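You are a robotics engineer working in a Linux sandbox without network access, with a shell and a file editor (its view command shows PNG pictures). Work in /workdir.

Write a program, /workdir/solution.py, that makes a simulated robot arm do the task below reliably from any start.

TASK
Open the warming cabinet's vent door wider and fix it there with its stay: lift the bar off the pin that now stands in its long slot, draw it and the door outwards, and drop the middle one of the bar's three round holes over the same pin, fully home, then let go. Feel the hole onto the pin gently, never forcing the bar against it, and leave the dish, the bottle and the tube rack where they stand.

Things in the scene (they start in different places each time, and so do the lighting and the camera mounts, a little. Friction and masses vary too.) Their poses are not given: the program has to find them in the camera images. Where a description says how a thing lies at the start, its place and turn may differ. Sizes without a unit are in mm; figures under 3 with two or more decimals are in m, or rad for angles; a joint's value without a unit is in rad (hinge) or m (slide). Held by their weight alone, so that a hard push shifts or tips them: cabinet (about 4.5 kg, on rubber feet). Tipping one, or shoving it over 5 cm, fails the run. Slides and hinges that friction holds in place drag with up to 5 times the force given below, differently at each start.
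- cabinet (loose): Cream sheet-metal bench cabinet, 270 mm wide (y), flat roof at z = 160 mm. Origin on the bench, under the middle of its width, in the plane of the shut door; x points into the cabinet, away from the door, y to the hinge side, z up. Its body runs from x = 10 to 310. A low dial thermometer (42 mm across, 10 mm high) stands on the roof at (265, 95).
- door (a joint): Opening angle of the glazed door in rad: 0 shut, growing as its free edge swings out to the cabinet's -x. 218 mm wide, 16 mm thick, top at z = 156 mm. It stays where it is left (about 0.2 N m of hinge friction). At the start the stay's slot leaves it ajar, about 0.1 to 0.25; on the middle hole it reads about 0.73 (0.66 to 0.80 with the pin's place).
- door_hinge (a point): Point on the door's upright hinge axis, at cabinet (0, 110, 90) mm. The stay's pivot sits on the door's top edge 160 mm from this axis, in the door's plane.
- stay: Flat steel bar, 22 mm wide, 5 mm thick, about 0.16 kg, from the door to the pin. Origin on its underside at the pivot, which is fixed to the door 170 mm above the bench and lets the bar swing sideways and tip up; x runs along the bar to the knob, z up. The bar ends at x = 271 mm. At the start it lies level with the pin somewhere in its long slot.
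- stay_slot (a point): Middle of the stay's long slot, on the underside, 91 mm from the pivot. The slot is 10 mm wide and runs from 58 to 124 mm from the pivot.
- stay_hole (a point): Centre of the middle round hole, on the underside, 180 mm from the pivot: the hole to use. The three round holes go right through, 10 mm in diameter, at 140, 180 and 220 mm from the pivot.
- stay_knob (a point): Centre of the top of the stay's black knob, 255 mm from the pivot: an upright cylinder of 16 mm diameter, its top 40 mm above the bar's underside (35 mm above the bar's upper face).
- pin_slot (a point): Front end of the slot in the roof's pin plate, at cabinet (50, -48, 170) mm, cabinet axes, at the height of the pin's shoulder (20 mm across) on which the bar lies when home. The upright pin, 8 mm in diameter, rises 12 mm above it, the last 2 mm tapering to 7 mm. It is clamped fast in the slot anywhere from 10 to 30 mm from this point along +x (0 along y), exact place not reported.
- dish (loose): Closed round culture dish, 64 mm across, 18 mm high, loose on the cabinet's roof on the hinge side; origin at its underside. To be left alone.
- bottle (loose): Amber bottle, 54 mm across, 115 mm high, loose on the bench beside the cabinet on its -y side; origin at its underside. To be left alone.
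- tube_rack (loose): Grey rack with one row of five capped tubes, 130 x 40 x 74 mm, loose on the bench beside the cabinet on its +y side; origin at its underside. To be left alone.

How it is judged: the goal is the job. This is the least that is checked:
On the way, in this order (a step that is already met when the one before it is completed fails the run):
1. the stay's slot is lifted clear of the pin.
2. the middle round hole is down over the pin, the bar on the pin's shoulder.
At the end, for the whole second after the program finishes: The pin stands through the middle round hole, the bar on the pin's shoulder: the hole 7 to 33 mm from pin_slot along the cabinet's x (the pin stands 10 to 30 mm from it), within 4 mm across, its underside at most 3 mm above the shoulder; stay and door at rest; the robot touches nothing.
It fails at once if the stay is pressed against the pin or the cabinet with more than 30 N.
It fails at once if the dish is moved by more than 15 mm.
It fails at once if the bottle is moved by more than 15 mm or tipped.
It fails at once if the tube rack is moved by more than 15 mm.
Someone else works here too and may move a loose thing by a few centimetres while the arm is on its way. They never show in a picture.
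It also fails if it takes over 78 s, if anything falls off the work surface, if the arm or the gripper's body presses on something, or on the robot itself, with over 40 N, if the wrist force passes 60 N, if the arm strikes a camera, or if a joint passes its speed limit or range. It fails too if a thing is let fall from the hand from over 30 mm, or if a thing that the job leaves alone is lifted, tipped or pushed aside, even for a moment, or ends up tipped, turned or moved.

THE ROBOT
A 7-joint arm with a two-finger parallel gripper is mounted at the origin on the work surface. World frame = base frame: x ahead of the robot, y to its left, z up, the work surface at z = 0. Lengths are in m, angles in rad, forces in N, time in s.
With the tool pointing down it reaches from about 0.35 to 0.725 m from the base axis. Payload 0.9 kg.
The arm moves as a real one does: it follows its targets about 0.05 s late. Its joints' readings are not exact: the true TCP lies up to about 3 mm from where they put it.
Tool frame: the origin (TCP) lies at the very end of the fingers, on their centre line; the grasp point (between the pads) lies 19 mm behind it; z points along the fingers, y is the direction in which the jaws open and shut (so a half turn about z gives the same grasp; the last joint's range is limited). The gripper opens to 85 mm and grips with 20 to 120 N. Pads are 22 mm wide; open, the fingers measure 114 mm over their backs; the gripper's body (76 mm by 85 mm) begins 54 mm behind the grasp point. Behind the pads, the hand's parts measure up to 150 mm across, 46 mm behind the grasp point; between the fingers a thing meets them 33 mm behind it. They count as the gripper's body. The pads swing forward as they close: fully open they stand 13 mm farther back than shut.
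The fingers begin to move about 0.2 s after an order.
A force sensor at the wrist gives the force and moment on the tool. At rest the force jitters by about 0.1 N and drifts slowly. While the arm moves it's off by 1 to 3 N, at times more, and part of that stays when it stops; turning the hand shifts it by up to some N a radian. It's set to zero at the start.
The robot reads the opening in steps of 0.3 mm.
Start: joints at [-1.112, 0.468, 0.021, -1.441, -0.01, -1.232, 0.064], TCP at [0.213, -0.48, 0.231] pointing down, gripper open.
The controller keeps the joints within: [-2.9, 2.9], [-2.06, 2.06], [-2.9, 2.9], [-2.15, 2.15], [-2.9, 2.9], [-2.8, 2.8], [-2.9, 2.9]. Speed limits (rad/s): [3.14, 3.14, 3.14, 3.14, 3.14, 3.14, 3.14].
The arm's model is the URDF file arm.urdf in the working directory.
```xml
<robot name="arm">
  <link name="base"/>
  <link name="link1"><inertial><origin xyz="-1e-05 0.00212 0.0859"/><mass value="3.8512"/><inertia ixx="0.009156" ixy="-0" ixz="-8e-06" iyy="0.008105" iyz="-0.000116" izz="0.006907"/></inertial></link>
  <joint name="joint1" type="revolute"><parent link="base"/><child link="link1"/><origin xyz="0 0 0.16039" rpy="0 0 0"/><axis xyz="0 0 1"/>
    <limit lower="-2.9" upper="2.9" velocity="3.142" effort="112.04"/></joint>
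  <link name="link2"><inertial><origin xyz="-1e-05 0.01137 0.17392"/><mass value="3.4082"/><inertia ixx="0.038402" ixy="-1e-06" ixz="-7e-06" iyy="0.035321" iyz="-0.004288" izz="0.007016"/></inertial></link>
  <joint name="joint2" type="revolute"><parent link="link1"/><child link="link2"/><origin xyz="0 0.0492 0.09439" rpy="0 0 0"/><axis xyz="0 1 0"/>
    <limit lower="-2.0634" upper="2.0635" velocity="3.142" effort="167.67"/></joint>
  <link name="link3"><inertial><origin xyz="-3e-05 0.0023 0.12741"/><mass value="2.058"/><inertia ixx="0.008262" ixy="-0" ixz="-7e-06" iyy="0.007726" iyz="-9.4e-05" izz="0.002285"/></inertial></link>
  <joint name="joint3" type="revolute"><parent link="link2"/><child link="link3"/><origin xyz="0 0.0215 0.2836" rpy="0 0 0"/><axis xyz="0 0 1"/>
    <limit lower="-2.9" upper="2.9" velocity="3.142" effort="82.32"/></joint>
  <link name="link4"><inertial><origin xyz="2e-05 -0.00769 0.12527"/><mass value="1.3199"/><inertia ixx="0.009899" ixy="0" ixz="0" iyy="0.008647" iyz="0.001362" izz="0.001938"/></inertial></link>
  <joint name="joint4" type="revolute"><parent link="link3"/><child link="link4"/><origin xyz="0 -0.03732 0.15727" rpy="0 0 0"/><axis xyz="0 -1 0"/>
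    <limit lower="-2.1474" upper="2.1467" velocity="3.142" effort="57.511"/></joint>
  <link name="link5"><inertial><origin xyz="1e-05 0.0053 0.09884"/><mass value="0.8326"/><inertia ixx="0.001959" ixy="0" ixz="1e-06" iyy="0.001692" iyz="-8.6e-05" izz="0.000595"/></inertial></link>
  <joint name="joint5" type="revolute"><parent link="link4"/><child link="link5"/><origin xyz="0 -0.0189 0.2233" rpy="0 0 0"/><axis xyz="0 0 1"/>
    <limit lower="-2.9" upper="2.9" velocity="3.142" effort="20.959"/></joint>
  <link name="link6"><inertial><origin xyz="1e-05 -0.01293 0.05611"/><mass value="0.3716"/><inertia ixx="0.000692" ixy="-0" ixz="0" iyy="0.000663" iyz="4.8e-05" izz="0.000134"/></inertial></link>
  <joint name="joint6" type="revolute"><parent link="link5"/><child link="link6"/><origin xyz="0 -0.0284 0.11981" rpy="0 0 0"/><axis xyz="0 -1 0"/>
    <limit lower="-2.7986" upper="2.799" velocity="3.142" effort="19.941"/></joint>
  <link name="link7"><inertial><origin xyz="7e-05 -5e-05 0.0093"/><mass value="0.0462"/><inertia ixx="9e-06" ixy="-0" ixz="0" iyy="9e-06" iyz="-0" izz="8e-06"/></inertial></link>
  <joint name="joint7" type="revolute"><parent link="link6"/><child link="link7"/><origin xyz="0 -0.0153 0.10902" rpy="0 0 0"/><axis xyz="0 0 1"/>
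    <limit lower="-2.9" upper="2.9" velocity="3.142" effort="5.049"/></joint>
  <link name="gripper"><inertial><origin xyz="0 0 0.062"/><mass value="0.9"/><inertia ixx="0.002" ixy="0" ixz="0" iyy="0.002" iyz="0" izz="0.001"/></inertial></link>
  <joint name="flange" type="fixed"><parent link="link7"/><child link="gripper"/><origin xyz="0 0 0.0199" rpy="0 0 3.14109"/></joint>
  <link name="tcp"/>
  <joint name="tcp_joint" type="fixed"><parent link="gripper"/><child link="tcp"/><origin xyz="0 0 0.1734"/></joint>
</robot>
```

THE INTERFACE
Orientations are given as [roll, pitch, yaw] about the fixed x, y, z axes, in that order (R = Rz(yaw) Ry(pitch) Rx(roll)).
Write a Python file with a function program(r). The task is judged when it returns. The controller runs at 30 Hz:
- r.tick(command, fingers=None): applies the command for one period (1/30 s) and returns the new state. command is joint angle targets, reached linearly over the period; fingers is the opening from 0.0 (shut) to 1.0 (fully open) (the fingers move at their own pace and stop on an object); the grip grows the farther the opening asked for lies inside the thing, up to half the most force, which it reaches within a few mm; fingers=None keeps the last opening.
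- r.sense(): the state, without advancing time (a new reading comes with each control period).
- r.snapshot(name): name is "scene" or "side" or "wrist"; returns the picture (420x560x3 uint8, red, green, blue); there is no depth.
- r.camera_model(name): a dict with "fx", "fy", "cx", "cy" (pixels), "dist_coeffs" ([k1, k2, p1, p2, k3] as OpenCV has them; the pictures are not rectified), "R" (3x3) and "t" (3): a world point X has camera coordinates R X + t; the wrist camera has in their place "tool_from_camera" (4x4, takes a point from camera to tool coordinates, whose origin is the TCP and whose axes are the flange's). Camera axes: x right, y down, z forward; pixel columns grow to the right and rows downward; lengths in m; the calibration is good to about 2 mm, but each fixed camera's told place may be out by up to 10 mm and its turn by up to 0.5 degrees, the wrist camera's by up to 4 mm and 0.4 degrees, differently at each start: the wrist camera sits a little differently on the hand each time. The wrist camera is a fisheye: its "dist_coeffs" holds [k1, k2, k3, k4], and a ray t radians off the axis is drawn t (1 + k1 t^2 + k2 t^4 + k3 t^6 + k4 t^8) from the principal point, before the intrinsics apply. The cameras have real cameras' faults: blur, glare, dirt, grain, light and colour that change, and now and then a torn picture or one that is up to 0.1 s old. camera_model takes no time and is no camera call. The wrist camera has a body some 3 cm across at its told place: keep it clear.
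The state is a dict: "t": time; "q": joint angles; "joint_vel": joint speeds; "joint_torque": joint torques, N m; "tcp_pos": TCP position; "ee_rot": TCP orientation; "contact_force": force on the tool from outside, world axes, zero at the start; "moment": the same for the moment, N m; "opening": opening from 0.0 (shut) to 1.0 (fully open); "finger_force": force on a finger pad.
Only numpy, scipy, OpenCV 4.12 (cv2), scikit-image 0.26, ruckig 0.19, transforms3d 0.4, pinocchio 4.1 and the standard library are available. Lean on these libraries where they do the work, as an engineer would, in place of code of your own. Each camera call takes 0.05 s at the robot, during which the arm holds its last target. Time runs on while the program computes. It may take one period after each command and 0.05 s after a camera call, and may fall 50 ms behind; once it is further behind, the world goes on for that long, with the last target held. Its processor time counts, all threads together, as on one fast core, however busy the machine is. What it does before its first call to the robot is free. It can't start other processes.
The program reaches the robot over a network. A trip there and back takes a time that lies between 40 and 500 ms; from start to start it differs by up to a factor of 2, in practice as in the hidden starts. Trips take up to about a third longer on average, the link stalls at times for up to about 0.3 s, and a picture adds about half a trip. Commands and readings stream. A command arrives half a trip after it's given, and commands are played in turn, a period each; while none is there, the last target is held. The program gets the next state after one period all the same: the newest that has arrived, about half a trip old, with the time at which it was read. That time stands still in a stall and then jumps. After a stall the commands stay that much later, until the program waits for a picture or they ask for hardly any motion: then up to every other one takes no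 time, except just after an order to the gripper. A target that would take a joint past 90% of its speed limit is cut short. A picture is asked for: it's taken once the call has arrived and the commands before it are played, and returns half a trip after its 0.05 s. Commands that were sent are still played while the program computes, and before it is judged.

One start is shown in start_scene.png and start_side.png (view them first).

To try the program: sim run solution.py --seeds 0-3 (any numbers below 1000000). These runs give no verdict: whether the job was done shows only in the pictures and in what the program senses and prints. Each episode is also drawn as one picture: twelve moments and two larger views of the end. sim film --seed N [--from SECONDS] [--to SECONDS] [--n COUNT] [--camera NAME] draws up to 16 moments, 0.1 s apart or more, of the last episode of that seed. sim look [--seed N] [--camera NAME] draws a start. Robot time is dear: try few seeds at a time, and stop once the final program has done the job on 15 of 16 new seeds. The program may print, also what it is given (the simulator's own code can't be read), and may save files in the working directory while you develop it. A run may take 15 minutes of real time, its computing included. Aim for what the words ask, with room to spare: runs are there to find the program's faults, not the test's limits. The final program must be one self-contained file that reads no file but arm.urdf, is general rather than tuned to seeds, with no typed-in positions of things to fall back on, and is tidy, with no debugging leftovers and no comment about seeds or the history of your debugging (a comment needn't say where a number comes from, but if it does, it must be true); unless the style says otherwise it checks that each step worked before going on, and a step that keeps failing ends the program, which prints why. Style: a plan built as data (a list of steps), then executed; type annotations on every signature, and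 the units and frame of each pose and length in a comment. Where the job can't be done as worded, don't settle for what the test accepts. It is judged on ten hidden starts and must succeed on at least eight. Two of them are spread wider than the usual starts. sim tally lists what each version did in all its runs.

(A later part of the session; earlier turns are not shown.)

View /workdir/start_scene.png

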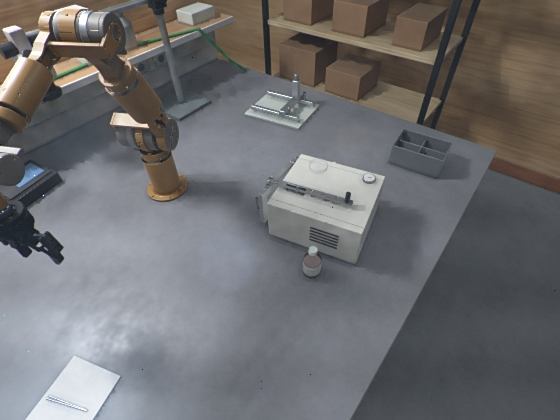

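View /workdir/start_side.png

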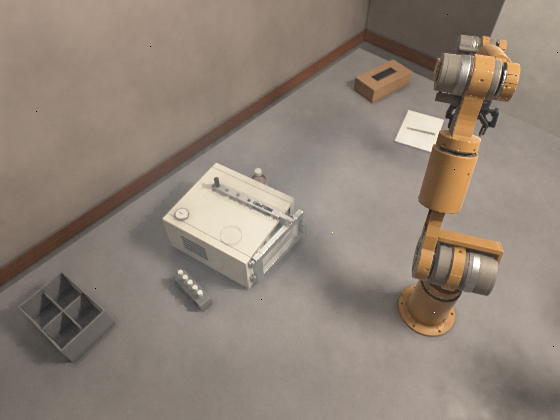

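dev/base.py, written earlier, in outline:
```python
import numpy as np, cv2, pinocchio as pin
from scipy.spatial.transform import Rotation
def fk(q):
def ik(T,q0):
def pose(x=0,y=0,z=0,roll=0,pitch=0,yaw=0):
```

```bash
cd /workdir; cat > dev/p1.py <<'E'
"""Open the warming cabinet's door wider and fix it on the stay's middle hole.

Frames (lengths in m, angles in rad, forces in N, times in s; poses are 4x4 matrices):
  world    the robot's base: x ahead, y left, z up from the bench
  cabinet  on the bench under the shut door: x into the cabinet, y to the hinge side, z up
  stay     on the bar's underside at its pivot: x along the bar to the knob, z up
  tool     at the fingertips: z along the fingers, y across the jaws, x to the camera's side
"""
from __future__ import annotations

from dataclasses import dataclass, field
from typing import Any, Callable, Optional, Sequence

import cv2
import numpy as np
import pinocchio
from scipy.ndimage import gaussian_filter1d, map_coordinates
from scipy.optimize import least_squares

Array = np.ndarray
cv2.setNumThreads(1)

# Cabinet (m, cabinet frame).
ROOF_X, ROOF_HALF_Y, ROOF_Z = (0.010, 0.310), 0.135, 0.160
DIAL_TOP, DIAL_RADIUS = (0.265, 0.095, 0.170), 0.021
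HINGE_Y, PIVOT_RADIUS, SHOULDER_Z = 0.110, 0.160, 0.170
PIN_X_RANGE, PIN_Y, PIN_HEIGHT, PIN_TOP_RADIUS = (0.060, 0.080), -0.048, 0.012, 0.0035

# Stay (m, stay frame).
BAR_END, BAR_HALF_WIDTH, BAR_THICKNESS = 0.271, 0.011, 0.005
SLOT_X, HOLES_X, HOLE_RADIUS = (0.058, 0.124), (0.140, 0.180, 0.220), 0.005
KNOB_X, KNOB_TOP, KNOB_RADIUS = 0.255, 0.040, 0.008
HOLE_X = HOLES_X[1]


class StepFailed(Exception):
    """A step did not reach what it was meant to; the message says why."""


# ---------------------------------------------------------------- geometry

def pose(x: float = 0.0, y: float = 0.0, z: float = 0.0,
         roll: float = 0.0, pitch: float = 0.0, yaw: float = 0.0) -> Array:
    """Pose from a position (m) and fixed-axis angles (rad), in the caller's frame."""
    matrix = np.eye(4)
    matrix[:3, :3] = pinocchio.rpy.rpyToMatrix(float(roll), float(pitch), float(yaw))
    matrix[:3, 3] = x, y, z
    return matrix


def apply(frame: Array, points: Any) -> Array:
    """Points (m) given in `frame`, expressed in that frame's parent."""
    return np.asarray(points) @ frame[:3, :3].T + frame[:3, 3]


def pivot_at(door: float) -> Array:
    """The stay's pivot (m, cabinet frame) at a door angle (rad)."""
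    return np.array([-PIVOT_RADIUS * np.sin(door), HINGE_Y - PIVOT_RADIUS * np.cos(door), SHOULDER_Z])


def stay_pose(door: float, swing: float, lift: float) -> Array:
    """The stay in the cabinet frame, from the door's angle and the bar's heading and tilt (rad)."""
    return pose(*pivot_at(door), pitch=-lift, yaw=swing)


def swing_towards(door: float, target: Any) -> float:
    """The heading (rad, cabinet frame) that lays the bar over a point (m, cabinet frame)."""
    pivot = pivot_at(door)
    return float(np.arctan2(target[1] - pivot[1], target[0] - pivot[0]))


# ---------------------------------------------------------------- vision

# A scene estimate is one vector with these parts.
CABINET = slice(0, 6)  # x, y, z (m), roll, pitch, yaw (rad), world frame as the joints report it
STAY = slice(6, 9)     # door, swing, lift (rad), as for stay_pose
MOUNT = slice(9, 15)   # wrist camera's true pose in its told frame (m, rad)
DOOR, SWING, LIFT = 6, 7, 8


@dataclass
class View:
    """One picture with its camera."""
    grey: Array              # brightness, 0 to 255
    model: dict[str, Any]    # as r.camera_model gives it
    camera: Array            # told pose of the camera, world frame
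    jaw_gap: float = 0.0     # m between the pads (wrist pictures)

    def project(self, points: Array, mount: Optional[Array] = None) -> Array:
        """Pixels of points (m, world frame); `mount` corrects the told camera pose."""
        camera = self.camera if mount is None else self.camera @ mount
        x, y, z = np.moveaxis((points - camera[:3, 3]) @ camera[:3, :3], -1, 0)
        m = self.model
        if "tool_from_camera" in m:
            radius = np.hypot(x, y) + 1e-12
            angle = np.arctan2(radius, z)
            scale = angle * np.polyval([*m["dist_coeffs"][::-1], 1.0], angle ** 2) / radius
            u, v = x * scale, y * scale
        else:
            k1, k2, p1, p2, k3 = m["dist_coeffs"]
            x, y = x / z, y / z
            r2 = np.minimum(x * x + y * y, 1.2)  # the polynomial folds back outside the picture
            scale = np.polyval([k3, k2, k1, 1.0], r2)
            u = x * scale + 2 * p1 * x * y + p2 * (r2 + 2 * x * x)
            v = y * scale + 2 * p2 * x * y + p1 * (r2 + 2 * y * y)
        return np.stack([m["fx"] * u + m["cx"], m["fy"] * v + m["cy"]], axis=-1)

    def sample(self, pixels: Array) -> Array:
        """Brightness at sub-pixel positions."""
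        return map_coordinates(self.grey, [pixels[..., 1], pixels[..., 0]], order=1, mode="nearest")

    def behind_hand(self, points: Array, mount: Array) -> Array:
        """Which points (m, world frame) the gripper hides from the wrist camera."""
        eye = self.model["tool_from_camera"] @ mount
        rays = apply(np.linalg.inv(self.camera @ mount), points) @ eye[:3, :3].T
        # Where each ray meets the plane of the pads' near edges (m, tool frame).
        reach = (0.011 - eye[0, 3]) / np.minimum(rays[:, 0], -1e-6)
        _, y, z = (eye[:3, 3] + reach[:, None] * rays).T
        between_pads = (np.abs(y) < self.jaw_gap / 2 - 0.008) & (z > -0.035)
        return (z < np.where(np.abs(y) < 0.05, 0.005, -0.015)) & (np.abs(y) < 0.095) & ~between_pads


def find_roof(views: Sequence[View], centre: Any, span: float, yaws: Array) -> tuple[Array, float]:
    """Match the roof's rectangle in pictures rectified to its height.

    Searches a square of side `span` (m) about `centre` (m, world x and y) at each of `yaws` (rad).
    Returns the cabinet's pose vector (world frame) and the share of the outline that was seen.
    """
    cell = 0.004  # m per pixel of the rectified pictures
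    length, width = round((ROOF_X[1] - ROOF_X[0]) / cell), round(2 * ROOF_HALF_Y / cell)
    size = round(span / cell)
    axis = (np.arange(size) - size / 2) * cell
    x, y = np.meshgrid(axis + centre[0], axis + centre[1])
    grid = np.stack([x, y, np.full_like(x, ROOF_Z)], axis=-1)
    tops = [cv2.remap(np.log(cv2.GaussianBlur(view.grey, (0, 0), 0.8) + 10),
                      view.project(grid).astype(np.float32), None, cv2.INTER_LINEAR,
                      borderMode=cv2.BORDER_REPLICATE) for view in views]

    def edge_share(across: Array, along: Array, extent: tuple[int, int]) -> Array:
        strength = np.clip((np.abs(across) - 2 * np.abs(along)) / 0.24, 0, 1)
        return cv2.blur(cv2.dilate(cv2.blur(strength, extent), np.ones((3, 3))), (3, 3))

    best = (-1.0, np.zeros(6))
    for yaw in yaws:
        turn = cv2.getRotationMatrix2D((size / 2, size / 2), np.degrees(yaw), 1.0)
        score = np.zeros((size - width, size - length), np.float32)
        for top in tops:
            turned = cv2.warpAffine(top, turn, (size, size), borderMode=cv2.BORDER_REPLICATE)
            dx, dy = cv2.Sobel(turned, cv2.CV_32F, 1, 0), cv2.Sobel(turned, cv2.CV_32F, 0, 1)
            ends = edge_share(dx, dy, (1, width))[width // 2:][:size - width]
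            sides = edge_share(dy, dx, (length, 1))[:, length // 2:][:, :size - length]
            score += ends[:, :-length] + ends[:, length:] + sides[:-width] + sides[width:]
        _, peak, _, (column, row) = cv2.minMaxLoc(score / (4 * len(tops)))
        if peak > best[0]:
            origin = apply(pose(centre[0], centre[1], yaw=yaw),
                           [axis[column] - ROOF_X[0], axis[row + width // 2], 0.0])
            best = (peak, np.array([*origin, 0.0, 0.0, yaw]))
    return best[1], best[0]


def line(start: Any, end: Any, count: int, outward: Any, sign: int) -> Array:
    """Edge samples: rows of point (m), tangent, outward direction and the sign of the
    brightness step going outward (0: either), all in the frame of the part."""
    tangent = np.subtract(end, start) / np.linalg.norm(np.subtract(end, start))
    return np.hstack([np.linspace(start, end, count), np.tile([*tangent, *outward, sign], (count, 1))])


def arc(centre: Any, radius: float, angles: Array, sign: int) -> Array:
    """Edge samples, as for `line`, of a level circle (m, rad)."""
    outward = np.stack([np.cos(angles), np.sin(angles), np.zeros_like(angles)], axis=1)
    return np.hstack([centre + radius * outward, np.cross([0, 0, 1], outward), outward,
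                      np.full((len(angles), 1), sign)])


def ring(count: int) -> Array:
    """Evenly spaced angles (rad) round a circle."""
    return np.arange(count) * 2 * np.pi / count


def cabinet_edges() -> Array:
    """The roof's outline and the thermometer's rim (cabinet frame)."""
    (front, back), side, z = ROOF_X, ROOF_HALF_Y, ROOF_Z
    return np.vstack([
        *(line((front + 0.01, s * side, z), (back - 0.01, s * side, z), 30, (0, s, 0), -1) for s in (-1, 1)),
        line((back, 0.01 - side, z), (back, side - 0.01, z), 30, (1, 0, 0), -1),
        line((front, 0.01 - side, z), (front, -0.075, z), 10, (-1, 0, 0), -1),
        line((front, -0.020, z), (front, 0.060, z), 12, (-1, 0, 0), -1)])


def stay_edges(eye: Array) -> Array:
    """The bar's and the knob's edges (stay frame) as a camera at `eye` (m, stay frame) sees them."""
    top = BAR_THICKNESS
    parts = [arc((x, 0, top), HOLE_RADIUS, ring(16), 0) for x in HOLES_X]
    parts.append(line((SLOT_X[1], -0.003, top), (SLOT_X[1], 0.003, top), 4, (1, 0, 0), 1))
    for s in (-1, 1):
        z = 0.0 if s * eye[1] > BAR_HALF_WIDTH else top  # a flank that faces the camera is in the outline
        y = s * BAR_HALF_WIDTH
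        parts.append(line((0.150, y, z), (0.240, y, z), 14, (0, s, 0), 1))
        parts.append(line((SLOT_X[0] + 0.004, s * HOLE_RADIUS, top), (SLOT_X[1] - 0.004, s * HOLE_RADIUS, top),
                          12, (0, s, 0), 1))
    away = np.arctan2(-eye[1], KNOB_X - eye[0])
    parts.append(arc((KNOB_X, 0, KNOB_TOP), KNOB_RADIUS, away + np.linspace(-1.5, 1.5, 12), 1))
    if np.hypot(eye[1], KNOB_X - eye[0]) > 0.05:
        for s in (-1, 1):
            outward = np.array([-s * np.sin(away), s * np.cos(away), 0.0])
            foot = [KNOB_X, 0, 0] + KNOB_RADIUS * outward
            parts.append(line(foot + [0, 0, 0.012], foot + [0, 0, KNOB_TOP - 0.003], 8, outward, 1))
    return np.vstack(parts)


class Outline:
    """The model's edges that one wrist picture shows, and where they are found in it."""

    def __init__(self, view: View, scene: Array) -> None:
        self.view = view
        mount = pose(*scene[MOUNT])
        stay = pose(*scene[CABINET]) @ stay_pose(*scene[STAY])
        fixed, moving = cabinet_edges(), stay_edges(apply(np.linalg.inv(stay), (view.camera @ mount)[:3, 3]))
        edges = np.vstack([fixed, moving])
        self.on_stay = np.arange(len(edges)) >= len(fixed)
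        self.points = edges[:, :3]
        pixels = self.pixels(scene)
        along = self.pixels(scene, 1e-4 * edges[:, 3:6]) - pixels
        outward = self.pixels(scene, 1e-4 * edges[:, 6:9]) - pixels
        along /= np.linalg.norm(along, axis=1, keepdims=True)
        normals = along[:, ::-1] * [1, -1]
        normals *= np.sign(np.sum(normals * outward, axis=1, keepdims=True))
        inside = np.all((pixels > 6) & (pixels < np.array(view.grey.shape[::-1]) - 7), axis=1)
        shown = inside & ~view.behind_hand(self.world(scene), mount)
        self.points, self.on_stay, self.signs = self.points[shown], self.on_stay[shown], edges[shown, 9]
        self.normals, self.along = normals[shown], along[shown]
        self.found, self.weights = pixels[shown], np.zeros(shown.sum())

    def world(self, scene: Array, shift: Any = 0.0) -> Array:
        """The samples (m, world frame), first shifted in their part's frame (m)."""
        points = self.points + shift
        on_cabinet = np.where(self.on_stay[:, None], apply(stay_pose(*scene[STAY]), points), points)
        return apply(pose(*scene[CABINET]), on_cabinet)

    def pixels(self, scene: Array, shift: Any = 0.0) -> Array:
        """Where the samples fall in the picture."""
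        return self.view.project(self.world(scene, shift), pose(*scene[MOUNT]))

    def steps(self, pixels: Array) -> Array:
        """Brightness step per pixel across each sample, positive if it has the expected sign."""
        step = self.view.sample(pixels + 0.5 * self.normals) - self.view.sample(pixels - 0.5 * self.normals)
        return np.where(self.signs == 0, np.abs(step), step * self.signs)

    def search(self, scene: Array, reach: float) -> None:
        """Find each sample's edge within `reach` pixels along its normal."""
        spacing = 0.25
        offsets = np.arange(-reach - 1, reach + 1.01, spacing)
        pixels = self.pixels(scene)
        probes = pixels + offsets[:, None, None] * self.normals
        steps = sum(self.steps(probes + side * self.along) for side in (-0.7, 0.0, 0.7)) / 3
        steps = gaussian_filter1d(steps, 1.5, axis=0, mode="nearest")
        before, here, after = steps[:-2], steps[1:-1], steps[2:]
        nearness = np.exp(-0.5 * (offsets[1:-1, None] / (0.7 * reach)) ** 2)
        merit = np.where((here >= before) & (here > after), here * nearness, 0.0)
        pick = merit.argmax(axis=0), np.arange(len(pixels))
        vertex = 0.5 * (before - after)[pick] / np.minimum((before - 2 * here + after)[pick], -1e-6)
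        self.found = pixels + (offsets[1:-1][pick[0]] + spacing * np.clip(vertex, -1, 1))[:, None] * self.normals
        self.weights = np.clip((merit[pick] - 1.5) / 6.0, 0, 1)

    def misses(self, scene: Array) -> Array:
        """Pixels from each sample to its found edge."""
        return np.sum((self.pixels(scene) - self.found) * self.normals, axis=1)

    def agreement(self, scene: Array) -> float:
        """Share of the samples lying on an edge, for the cabinet or the stay, whichever is less."""
        hits = (np.abs(self.misses(scene)) < 1.0) & (self.weights > 0.1)
        return float(min(hits[part].sum() / max(part.sum(), 1) for part in (self.on_stay, ~self.on_stay)))


def fit_scene(views: Sequence[View], start: Array, prior: Array, spread: Array,
              reaches: Sequence[float]) -> tuple[Array, float]:
    """Fit the scene vector to the edges in wrist pictures, searching `reaches` pixels in turn.

    `spread` is how far each part may lie from `prior` (m, rad); 0 keeps it at `start`.
    Returns the scene and the worst picture's agreement with it.
    """
    scene, free = start.copy(), spread > 0
    for reach in reaches:
        outlines = [Outline(view, scene) for view in views]
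        for outline in outlines:
            outline.search(scene, reach)
        scale = reach / 4  # pixels; larger misses count as outliers

        def residuals(values: Array) -> Array:
            trial = scene.copy()
            trial[free] = prior[free] + values * spread[free]
            misses = [outline.misses(trial) / scale for outline in outlines]
            return np.concatenate([values, *(0.7 * outline.weights * miss / (1 + miss ** 2) ** 0.4
                                             for outline, miss in zip(outlines, misses))])

        values = least_squares(residuals, (scene - prior)[free] / spread[free], x_scale="jac",
                               ftol=1e-3, max_nfev=6).x
        scene[free] = prior[free] + values * spread[free]
    return scene, min(outline.agreement(scene) for outline in outlines)


def find_stay(view: View, scene: Array) -> Array:
    """The scene with the door angle and heading at which a level bar best fits a wrist picture."""
    trial = scene.copy()
    trial[STAY] = 0.17, 0.0, 0.0
    outline = Outline(view, trial)
    best = (-np.inf, trial)
    for door in np.arange(0.0, 0.40, 0.006):
        for offset in np.arange(-0.004, 0.0041, 0.001):  # m, of the bar from the pin, cabinet y
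            trial[STAY] = door, swing_towards(door, (np.mean(PIN_X_RANGE), PIN_Y + offset)), 0.0
            score = np.clip(outline.steps(outline.pixels(trial))[outline.on_stay], -15, 15).sum()
            if score > best[0]:
                best = (score, trial.copy())
    return best[1]


def find_pin(views: Sequence[View], scene: Array) -> tuple[Array, float]:
    """The pin's top: the bright disc in the slot that all wrist pictures agree on.

    Returns its centre (m, cabinet frame) and the contrast round its rim.
    """
    x, y = np.meshgrid(np.arange(PIN_X_RANGE[0] - 0.004, PIN_X_RANGE[1] + 0.004, 0.0002),
                       PIN_Y + np.arange(-0.0016, 0.0017, 0.0002))
    centres = np.stack([x.ravel(), y.ravel(), np.full(x.size, SHOULDER_Z + PIN_HEIGHT)], axis=1)
    spokes = arc((0, 0, 0), 1.0, ring(16), 0)[:, :3]
    cabinet, mount = pose(*scene[CABINET]), pose(*scene[MOUNT])
    score = np.zeros(len(centres))
    for view in views:
        inner, outer = (view.sample(view.project(apply(cabinet, centres[:, None] + radius * spokes), mount))
                        for radius in (PIN_TOP_RADIUS - 0.0007, PIN_TOP_RADIUS + 0.0007))
        score += np.tanh(np.log((inner + 10) / (outer + 10)) / 0.4).mean(axis=1) / len(views)
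    return centres[score.argmax()], float(score.max())
E
cat > dev/t2.py <<'E'
import sys;sys.path.insert(0,'dev')
from p1 import *
from base import fk
import pickle,time,glob
np.set_printoptions(precision=4,suppress=True,linewidth=200)
def grey(im): return im.astype('f4').mean(2)
def rect(v,sc,z,frame,xs,ys):
    X,Y=np.meshgrid(xs,ys[::-1]);P=apply(frame,np.stack([X,Y,0*X+z],-1))
    return cv2.remap(v.grey,v.project(P,pose(*sc[MOUNT])).astype('f4'),None,cv2.INTER_CUBIC)
rows=[];ov=[]
for f in sorted(glob.glob('data/look*')):
    d=pickle.load(open(f,'rb'));M=d['models'];t=time.time()
    fv=[]
    for im,n in zip(d['ims'],('scene','side')):
        T=np.eye(4);T[:3,:3]=M[n]['R'];T[:3,3]=M[n]['t'];fv.append(View(grey(im),M[n],np.linalg.inv(T)))
    c,s=find_roof(fv,(.6,0),1.1,np.radians(np.arange(-75,76,2.5)));print(f,c,s,time.time()-t)
    V=[View(grey(im),M['wrist'],fk(s['q'])@M['wrist']['tool_from_camera'],s['opening']*.085) for im,s in d['views']]
    for v in V:
        c2,s=find_roof([v],apply(pose(*c),[.16,0,0]),.52,c[5]+np.arange(-.3,.31,.025));print('  ',c2,s)
    t=time.time()
    c2,s=find_roof(V[:1],apply(pose(*c),[.16,0,0]),.52,c[5]+np.arange(-.3,.31,.025))
    sc=np.zeros(15);sc[CABINET]=c2;sc[DOOR]=.17
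    sp=np.array([.02,.02,.003,.003,.003,.1, .1,.1,0, .003,.003,.003,.005,.005,.005])
    pr=sc.copy();s0=sp.copy();s0[6:]=0
    sc,a=fit_scene(V[:1],sc,pr,s0,(6,3));sc=find_stay(V[0],sc);print(sc,a,time.time()-t)
    sc,a=fit_scene(V[:1],sc,pr,sp,(3,2));print(sc,a,time.time()-t)
    for sub in ([0,1,3],[0,2,4],[0,1,2,3,4]):
        t=time.time();s1,a=fit_scene([V[i] for i in sub],sc,pr,sp,(8,5,3,2,2));print(s1,a,time.time()-t, apply(pose(*s1[CABINET])@stay_pose(*s1[STAY]),[.255,0,.02]))
    sc=s1
    for sub in ([0],[1],[2],[3],[4],[0,1,2,3,4]): print('  pin',*find_pin([V[i] for i in sub],sc))
    p,_=find_pin(V,sc);print(' pin in stay',apply(np.linalg.inv(stay_pose(*sc[STAY])),p))
    row=[]
    for v in V:
        im=rect(v,sc,p[2],pose(*sc[CABINET]),p[0]+np.arange(-.03,.03,.00016),p[1]+np.arange(-.018,.018,.00016));im=cv2.cvtColor(cv2.normalize(im,None,0,255,cv2.NORM_MINMAX).astype('u1'),8)
        cv2.circle(im,(187,112),22,(0,0,255));row.append(im)
    rows.append(np.hstack(row));row=[]
    for v in (V[1],V[4]):
        o=Outline(v,sc);o.search(sc,2);im=cv2.cvtColor(cv2.resize(v.grey.astype('u1'),None,fx=3,fy=3,interpolation=2),8)
        for a,b,w in zip(o.pixels(sc),o.found,o.weights):
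            cv2.circle(im,tuple(np.round(a*3+1).astype(int)),1,(0,0,255),-1)
            if w>.1:cv2.circle(im,tuple(np.round(b*3+1).astype(int)),1,(0,255,0),-1)
        row.append(im[60:840,330:1290])
    ov.append(np.hstack(row))
cv2.imwrite('m.png',np.vstack(rows));cv2.imwrite('m2.png',np.vstack(ov[1:3]))
E
OMP_NUM_THREADS=1 python3 dev/t2.py
```

View /workdir/m.png

View /workdir/m2.png

```text
data/look_438_53.pkl [0.4415 0.0507 0.     0.     0.     0.2618] 0.902576208114624 0.1305835247039795
   [0.4424 0.0551 0.     0.     0.     0.2618] 0.8172438740730286
   [0.4434 0.0512 0.     0.     0.     0.2618] 0.8991285562515259
   [0.4473 0.0523 0.     0.     0.     0.2618] 0.8080425262451172
   [0.4483 0.0484 0.     0.     0.     0.2618] 0.9005573987960815
   [0.4483 0.0484 0.     0.     0.     0.2618] 0.8648054003715515
[0.44   0.0552 0.0015 0.0011 0.0009 0.2702 0.132  0.0067 0.     0.     0.     0.     0.     0.     0.    ] 0.4015151515151515 0.0792551040649414
[ 0.4397  0.0546  0.0007  0.0004 -0.0004  0.2713  0.1322  0.0186  0.      0.     -0.0003  0.0007 -0.0008  0.0011  0.0004] 0.7803030303030303 0.10097765922546387
[ 0.4443  0.0525 -0.0008 -0.0001 -0.0031  0.2721  0.1307  0.0203  0.      0.0031 -0.0034  0.0008  0.0021  0.0008  0.0002] 0.696969696969697 0.09911274909973145 [0.6809 0.0734 0.1899]
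[ 0.4441  0.0532 -0.0001  0.0012 -0.0039  0.2686  0.1296  0.0207  0.      0.0031 -0.0031 -0.0001  0.0013 -0.0003  0.0033] 0.8181818181818182 0.09549546241760254 [0.6808 0.0731 0.1907]
[ 0.4443  0.053  -0.0007  0.0005 -0.0046  0.2691  0.1288  0.0209  0.      0.0032 -0.0032  0.0004  0.0018 -0.0007  0.0028] 0.7121212121212122 0.1540381908416748 [0.6809 0.0732 0.1904]
  pin [ 0.0678 -0.048   0.182 ] 0.7209750413894653
  pin [ 0.0678 -0.0478  0.182 ] 0.7641204595565796
  pin [ 0.068  -0.0478  0.182 ] 0.5716582536697388
  pin [ 0.0678 -0.0478  0.182 ] 0.5434499979019165
  pin [ 0.068  -0.0478  0.182 ] 0.5493179559707642
  pin [ 0.068  -0.0478  0.182 ] 0.6257216483354568
 pin in stay [ 0.0886 -0.001   0.012 ]
data/look_450_-57.pkl [ 0.4473 -0.0588  0.      0.      0.     -0.3054] 0.8818553686141968 0.1294267177581787
   [ 0.4557 -0.0654  0.      0.      0.     -0.2804] 0.7767227292060852
   [ 0.4594 -0.0668  0.      0.      0.     -0.3054] 0.7925857305526733
   [ 0.4623 -0.0714  0.      0.      0.     -0.2804] 0.709599494934082
   [ 0.4632 -0.068   0.      0.      0.     -0.3054] 0.8077380657196045
   [ 0.4623 -0.0714  0.      0.      0.     -0.2804] 0.7943751811981201
[ 0.4559 -0.0671  0.0028  0.0022 -0.0003 -0.2853  0.21   -0.0243  0.      0.      0.      0.      0.      0.      0.    ] 0.3712121212121212 0.07313156127929688
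[ 0.4554 -0.0679  0.0011  0.0015 -0.0006 -0.2868  0.2126 -0.0267  0.     -0.0001 -0.0003  0.0011 -0.001   0.0042  0.0014] 0.803030303030303 0.09242606163024902
[ 0.4599 -0.068  -0.0003  0.0013 -0.0024 -0.2871  0.2112 -0.0265  0.     -0.0012 -0.004   0.0013  0.002   0.0037  0.0006] 0.7348484848484849 0.10021257400512695 [ 0.6566 -0.1818  0.1902]
[ 0.4601 -0.0673  0.0004  0.0023 -0.0037 -0.291   0.2095 -0.0251  0.     -0.0011 -0.0037  0.0004  0.0014  0.0021  0.0043] 0.803030303030303 0.10377860069274902 [ 0.6565 -0.1818  0.1911]
[ 0.4601 -0.0674 -0.0002  0.0021 -0.0041 -0.2909  0.2094 -0.0253  0.     -0.0012 -0.0038  0.001   0.0018  0.0022  0.0041] 0.7196969696969697 0.15369153022766113 [ 0.6564 -0.1819  0.1907]
  pin [ 0.078  -0.0484  0.182 ] 0.5522335767745972
  pin [ 0.078  -0.0482  0.182 ] 0.6362812519073486
  pin [ 0.0784 -0.048   0.182 ] 0.6629005670547485
  pin [ 0.078  -0.0478  0.182 ] 0.617435097694397
  pin [ 0.0778 -0.0478  0.182 ] 0.5861743688583374
  pin [ 0.078 -0.048  0.182] 0.5960173234343529
 pin in stay [0.1113 0.0013 0.012 ]
data/look_455_-115.pkl [ 0.453  -0.1159  0.      0.      0.     -0.2618] 0.8473201990127563 0.12216901779174805
   [ 0.4434 -0.13    0.      0.      0.     -0.2368] 0.8802446722984314
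   [ 0.4469 -0.1308  0.      0.      0.     -0.2618] 0.9330669045448303
   [ 0.455  -0.1329  0.      0.      0.     -0.2368] 0.791218638420105
   [ 0.4518 -0.128   0.      0.      0.     -0.2618] 0.8916829228401184
   [ 0.455  -0.1329  0.      0.      0.     -0.2368] 0.8431364893913269
[ 0.4427 -0.129   0.0023  0.0024 -0.0013 -0.248   0.168  -0.0026  0.      0.      0.      0.      0.      0.      0.    ] 0.6785714285714286 0.07104086875915527
[ 0.4439 -0.1278  0.      0.0001 -0.0006 -0.2448  0.1802 -0.0171  0.      0.0001 -0.      0.     -0.0018  0.0004  0.0001] 0.8095238095238095 0.09066987037658691
[ 0.4491 -0.1277 -0.0004  0.0018 -0.0032 -0.245   0.1776 -0.0178  0.      0.0001 -0.0042 -0.0009  0.0008 -0.0037 -0.0017] 0.7575757575757576 0.10799574851989746 [ 0.6558 -0.2333  0.1902]
[ 0.4493 -0.1274 -0.0007  0.0016 -0.0044 -0.2468  0.1759 -0.0179  0.      0.0001 -0.0044 -0.0008  0.0003 -0.0043 -0.0004] 0.8031496062992126 0.10480737686157227 [ 0.6557 -0.2334  0.1902]
[ 0.4493 -0.1274 -0.001   0.002  -0.0048 -0.2469  0.1755 -0.0176  0.      0.0002 -0.0043 -0.0006  0.0006 -0.0045 -0.0005] 0.7651515151515151 0.16465115547180176 [ 0.6558 -0.2335  0.19  ]
  pin [ 0.0742 -0.0482  0.182 ] 0.4966873526573181
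  pin [ 0.074  -0.0482  0.182 ] 0.6459529399871826
  pin [ 0.0744 -0.048   0.182 ] 0.5471190810203552
  pin [ 0.0744 -0.0482  0.182 ] 0.7776017785072327
  pin [ 0.0742 -0.0484  0.182 ] 0.7091561555862427
  pin [ 0.0742 -0.0482  0.182 ] 0.6258877962827682
 pin in stay [0.1021 0.0011 0.012 ]
data/look_485_-31.pkl [ 0.4852 -0.031   0.      0.      0.      0.0436] 0.9430373907089233 0.12802767753601074
   [ 0.4789 -0.0233  0.      0.      0.      0.0436] 0.8620855212211609
   [ 0.4791 -0.0273  0.      0.      0.      0.0436] 0.9496009349822998
   [ 0.4831 -0.0271  0.      0.      0.      0.0436] 0.8484935164451599
   [ 0.4831 -0.0271  0.      0.      0.      0.0436] 0.9114307165145874
   [ 0.4831 -0.0271  0.      0.      0.      0.0436] 0.8161298632621765
[ 0.481  -0.026   0.0023  0.0018  0.0004  0.0521  0.102   0.0251  0.      0.      0.      0.      0.      0.      0.    ] 0.3939393939393939 0.07265806198120117
[ 0.4807 -0.0264  0.0011  0.0006 -0.0002  0.0517  0.0988  0.0257  0.     -0.0001 -0.0003  0.0011 -0.0002  0.0017  0.0006] 0.8106060606060606 0.08615469932556152
[ 0.4823 -0.0263  0.0003 -0.     -0.0023  0.0504  0.0964  0.0267  0.      0.0001 -0.0013  0.0014  0.0023  0.0014  0.0007] 0.7121212121212122 0.08215713500976562 [ 0.7232 -0.0567  0.1909]
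[ 0.4825 -0.0259 -0.0003  0.0008 -0.0033  0.0479  0.0958  0.0281  0.      0.0002 -0.0016  0.0018  0.0017  0.0006  0.0026] 0.7878787878787878 0.08250856399536133 [ 0.7232 -0.0566  0.1904]
[ 0.4825 -0.0259 -0.0004  0.0007 -0.0035  0.0477  0.0952  0.0277  0.      0.0002 -0.0014  0.0019  0.0022  0.0005  0.0027] 0.7045454545454546 0.14467787742614746 [ 0.7233 -0.0567  0.1904]
  pin [ 0.0676 -0.0484  0.182 ] 0.8905029296875
  pin [ 0.0676 -0.0482  0.182 ] 0.8429069519042969
  pin [ 0.0684 -0.048   0.182 ] 0.7647855877876282
  pin [ 0.068  -0.0482  0.182 ] 0.6969271898269653
  pin [ 0.0676 -0.0482  0.182 ] 0.6746331453323364
  pin [ 0.068  -0.0482  0.182 ] 0.7556498050689697
 pin in stay [ 0.0832 -0.0012  0.012 ]
```

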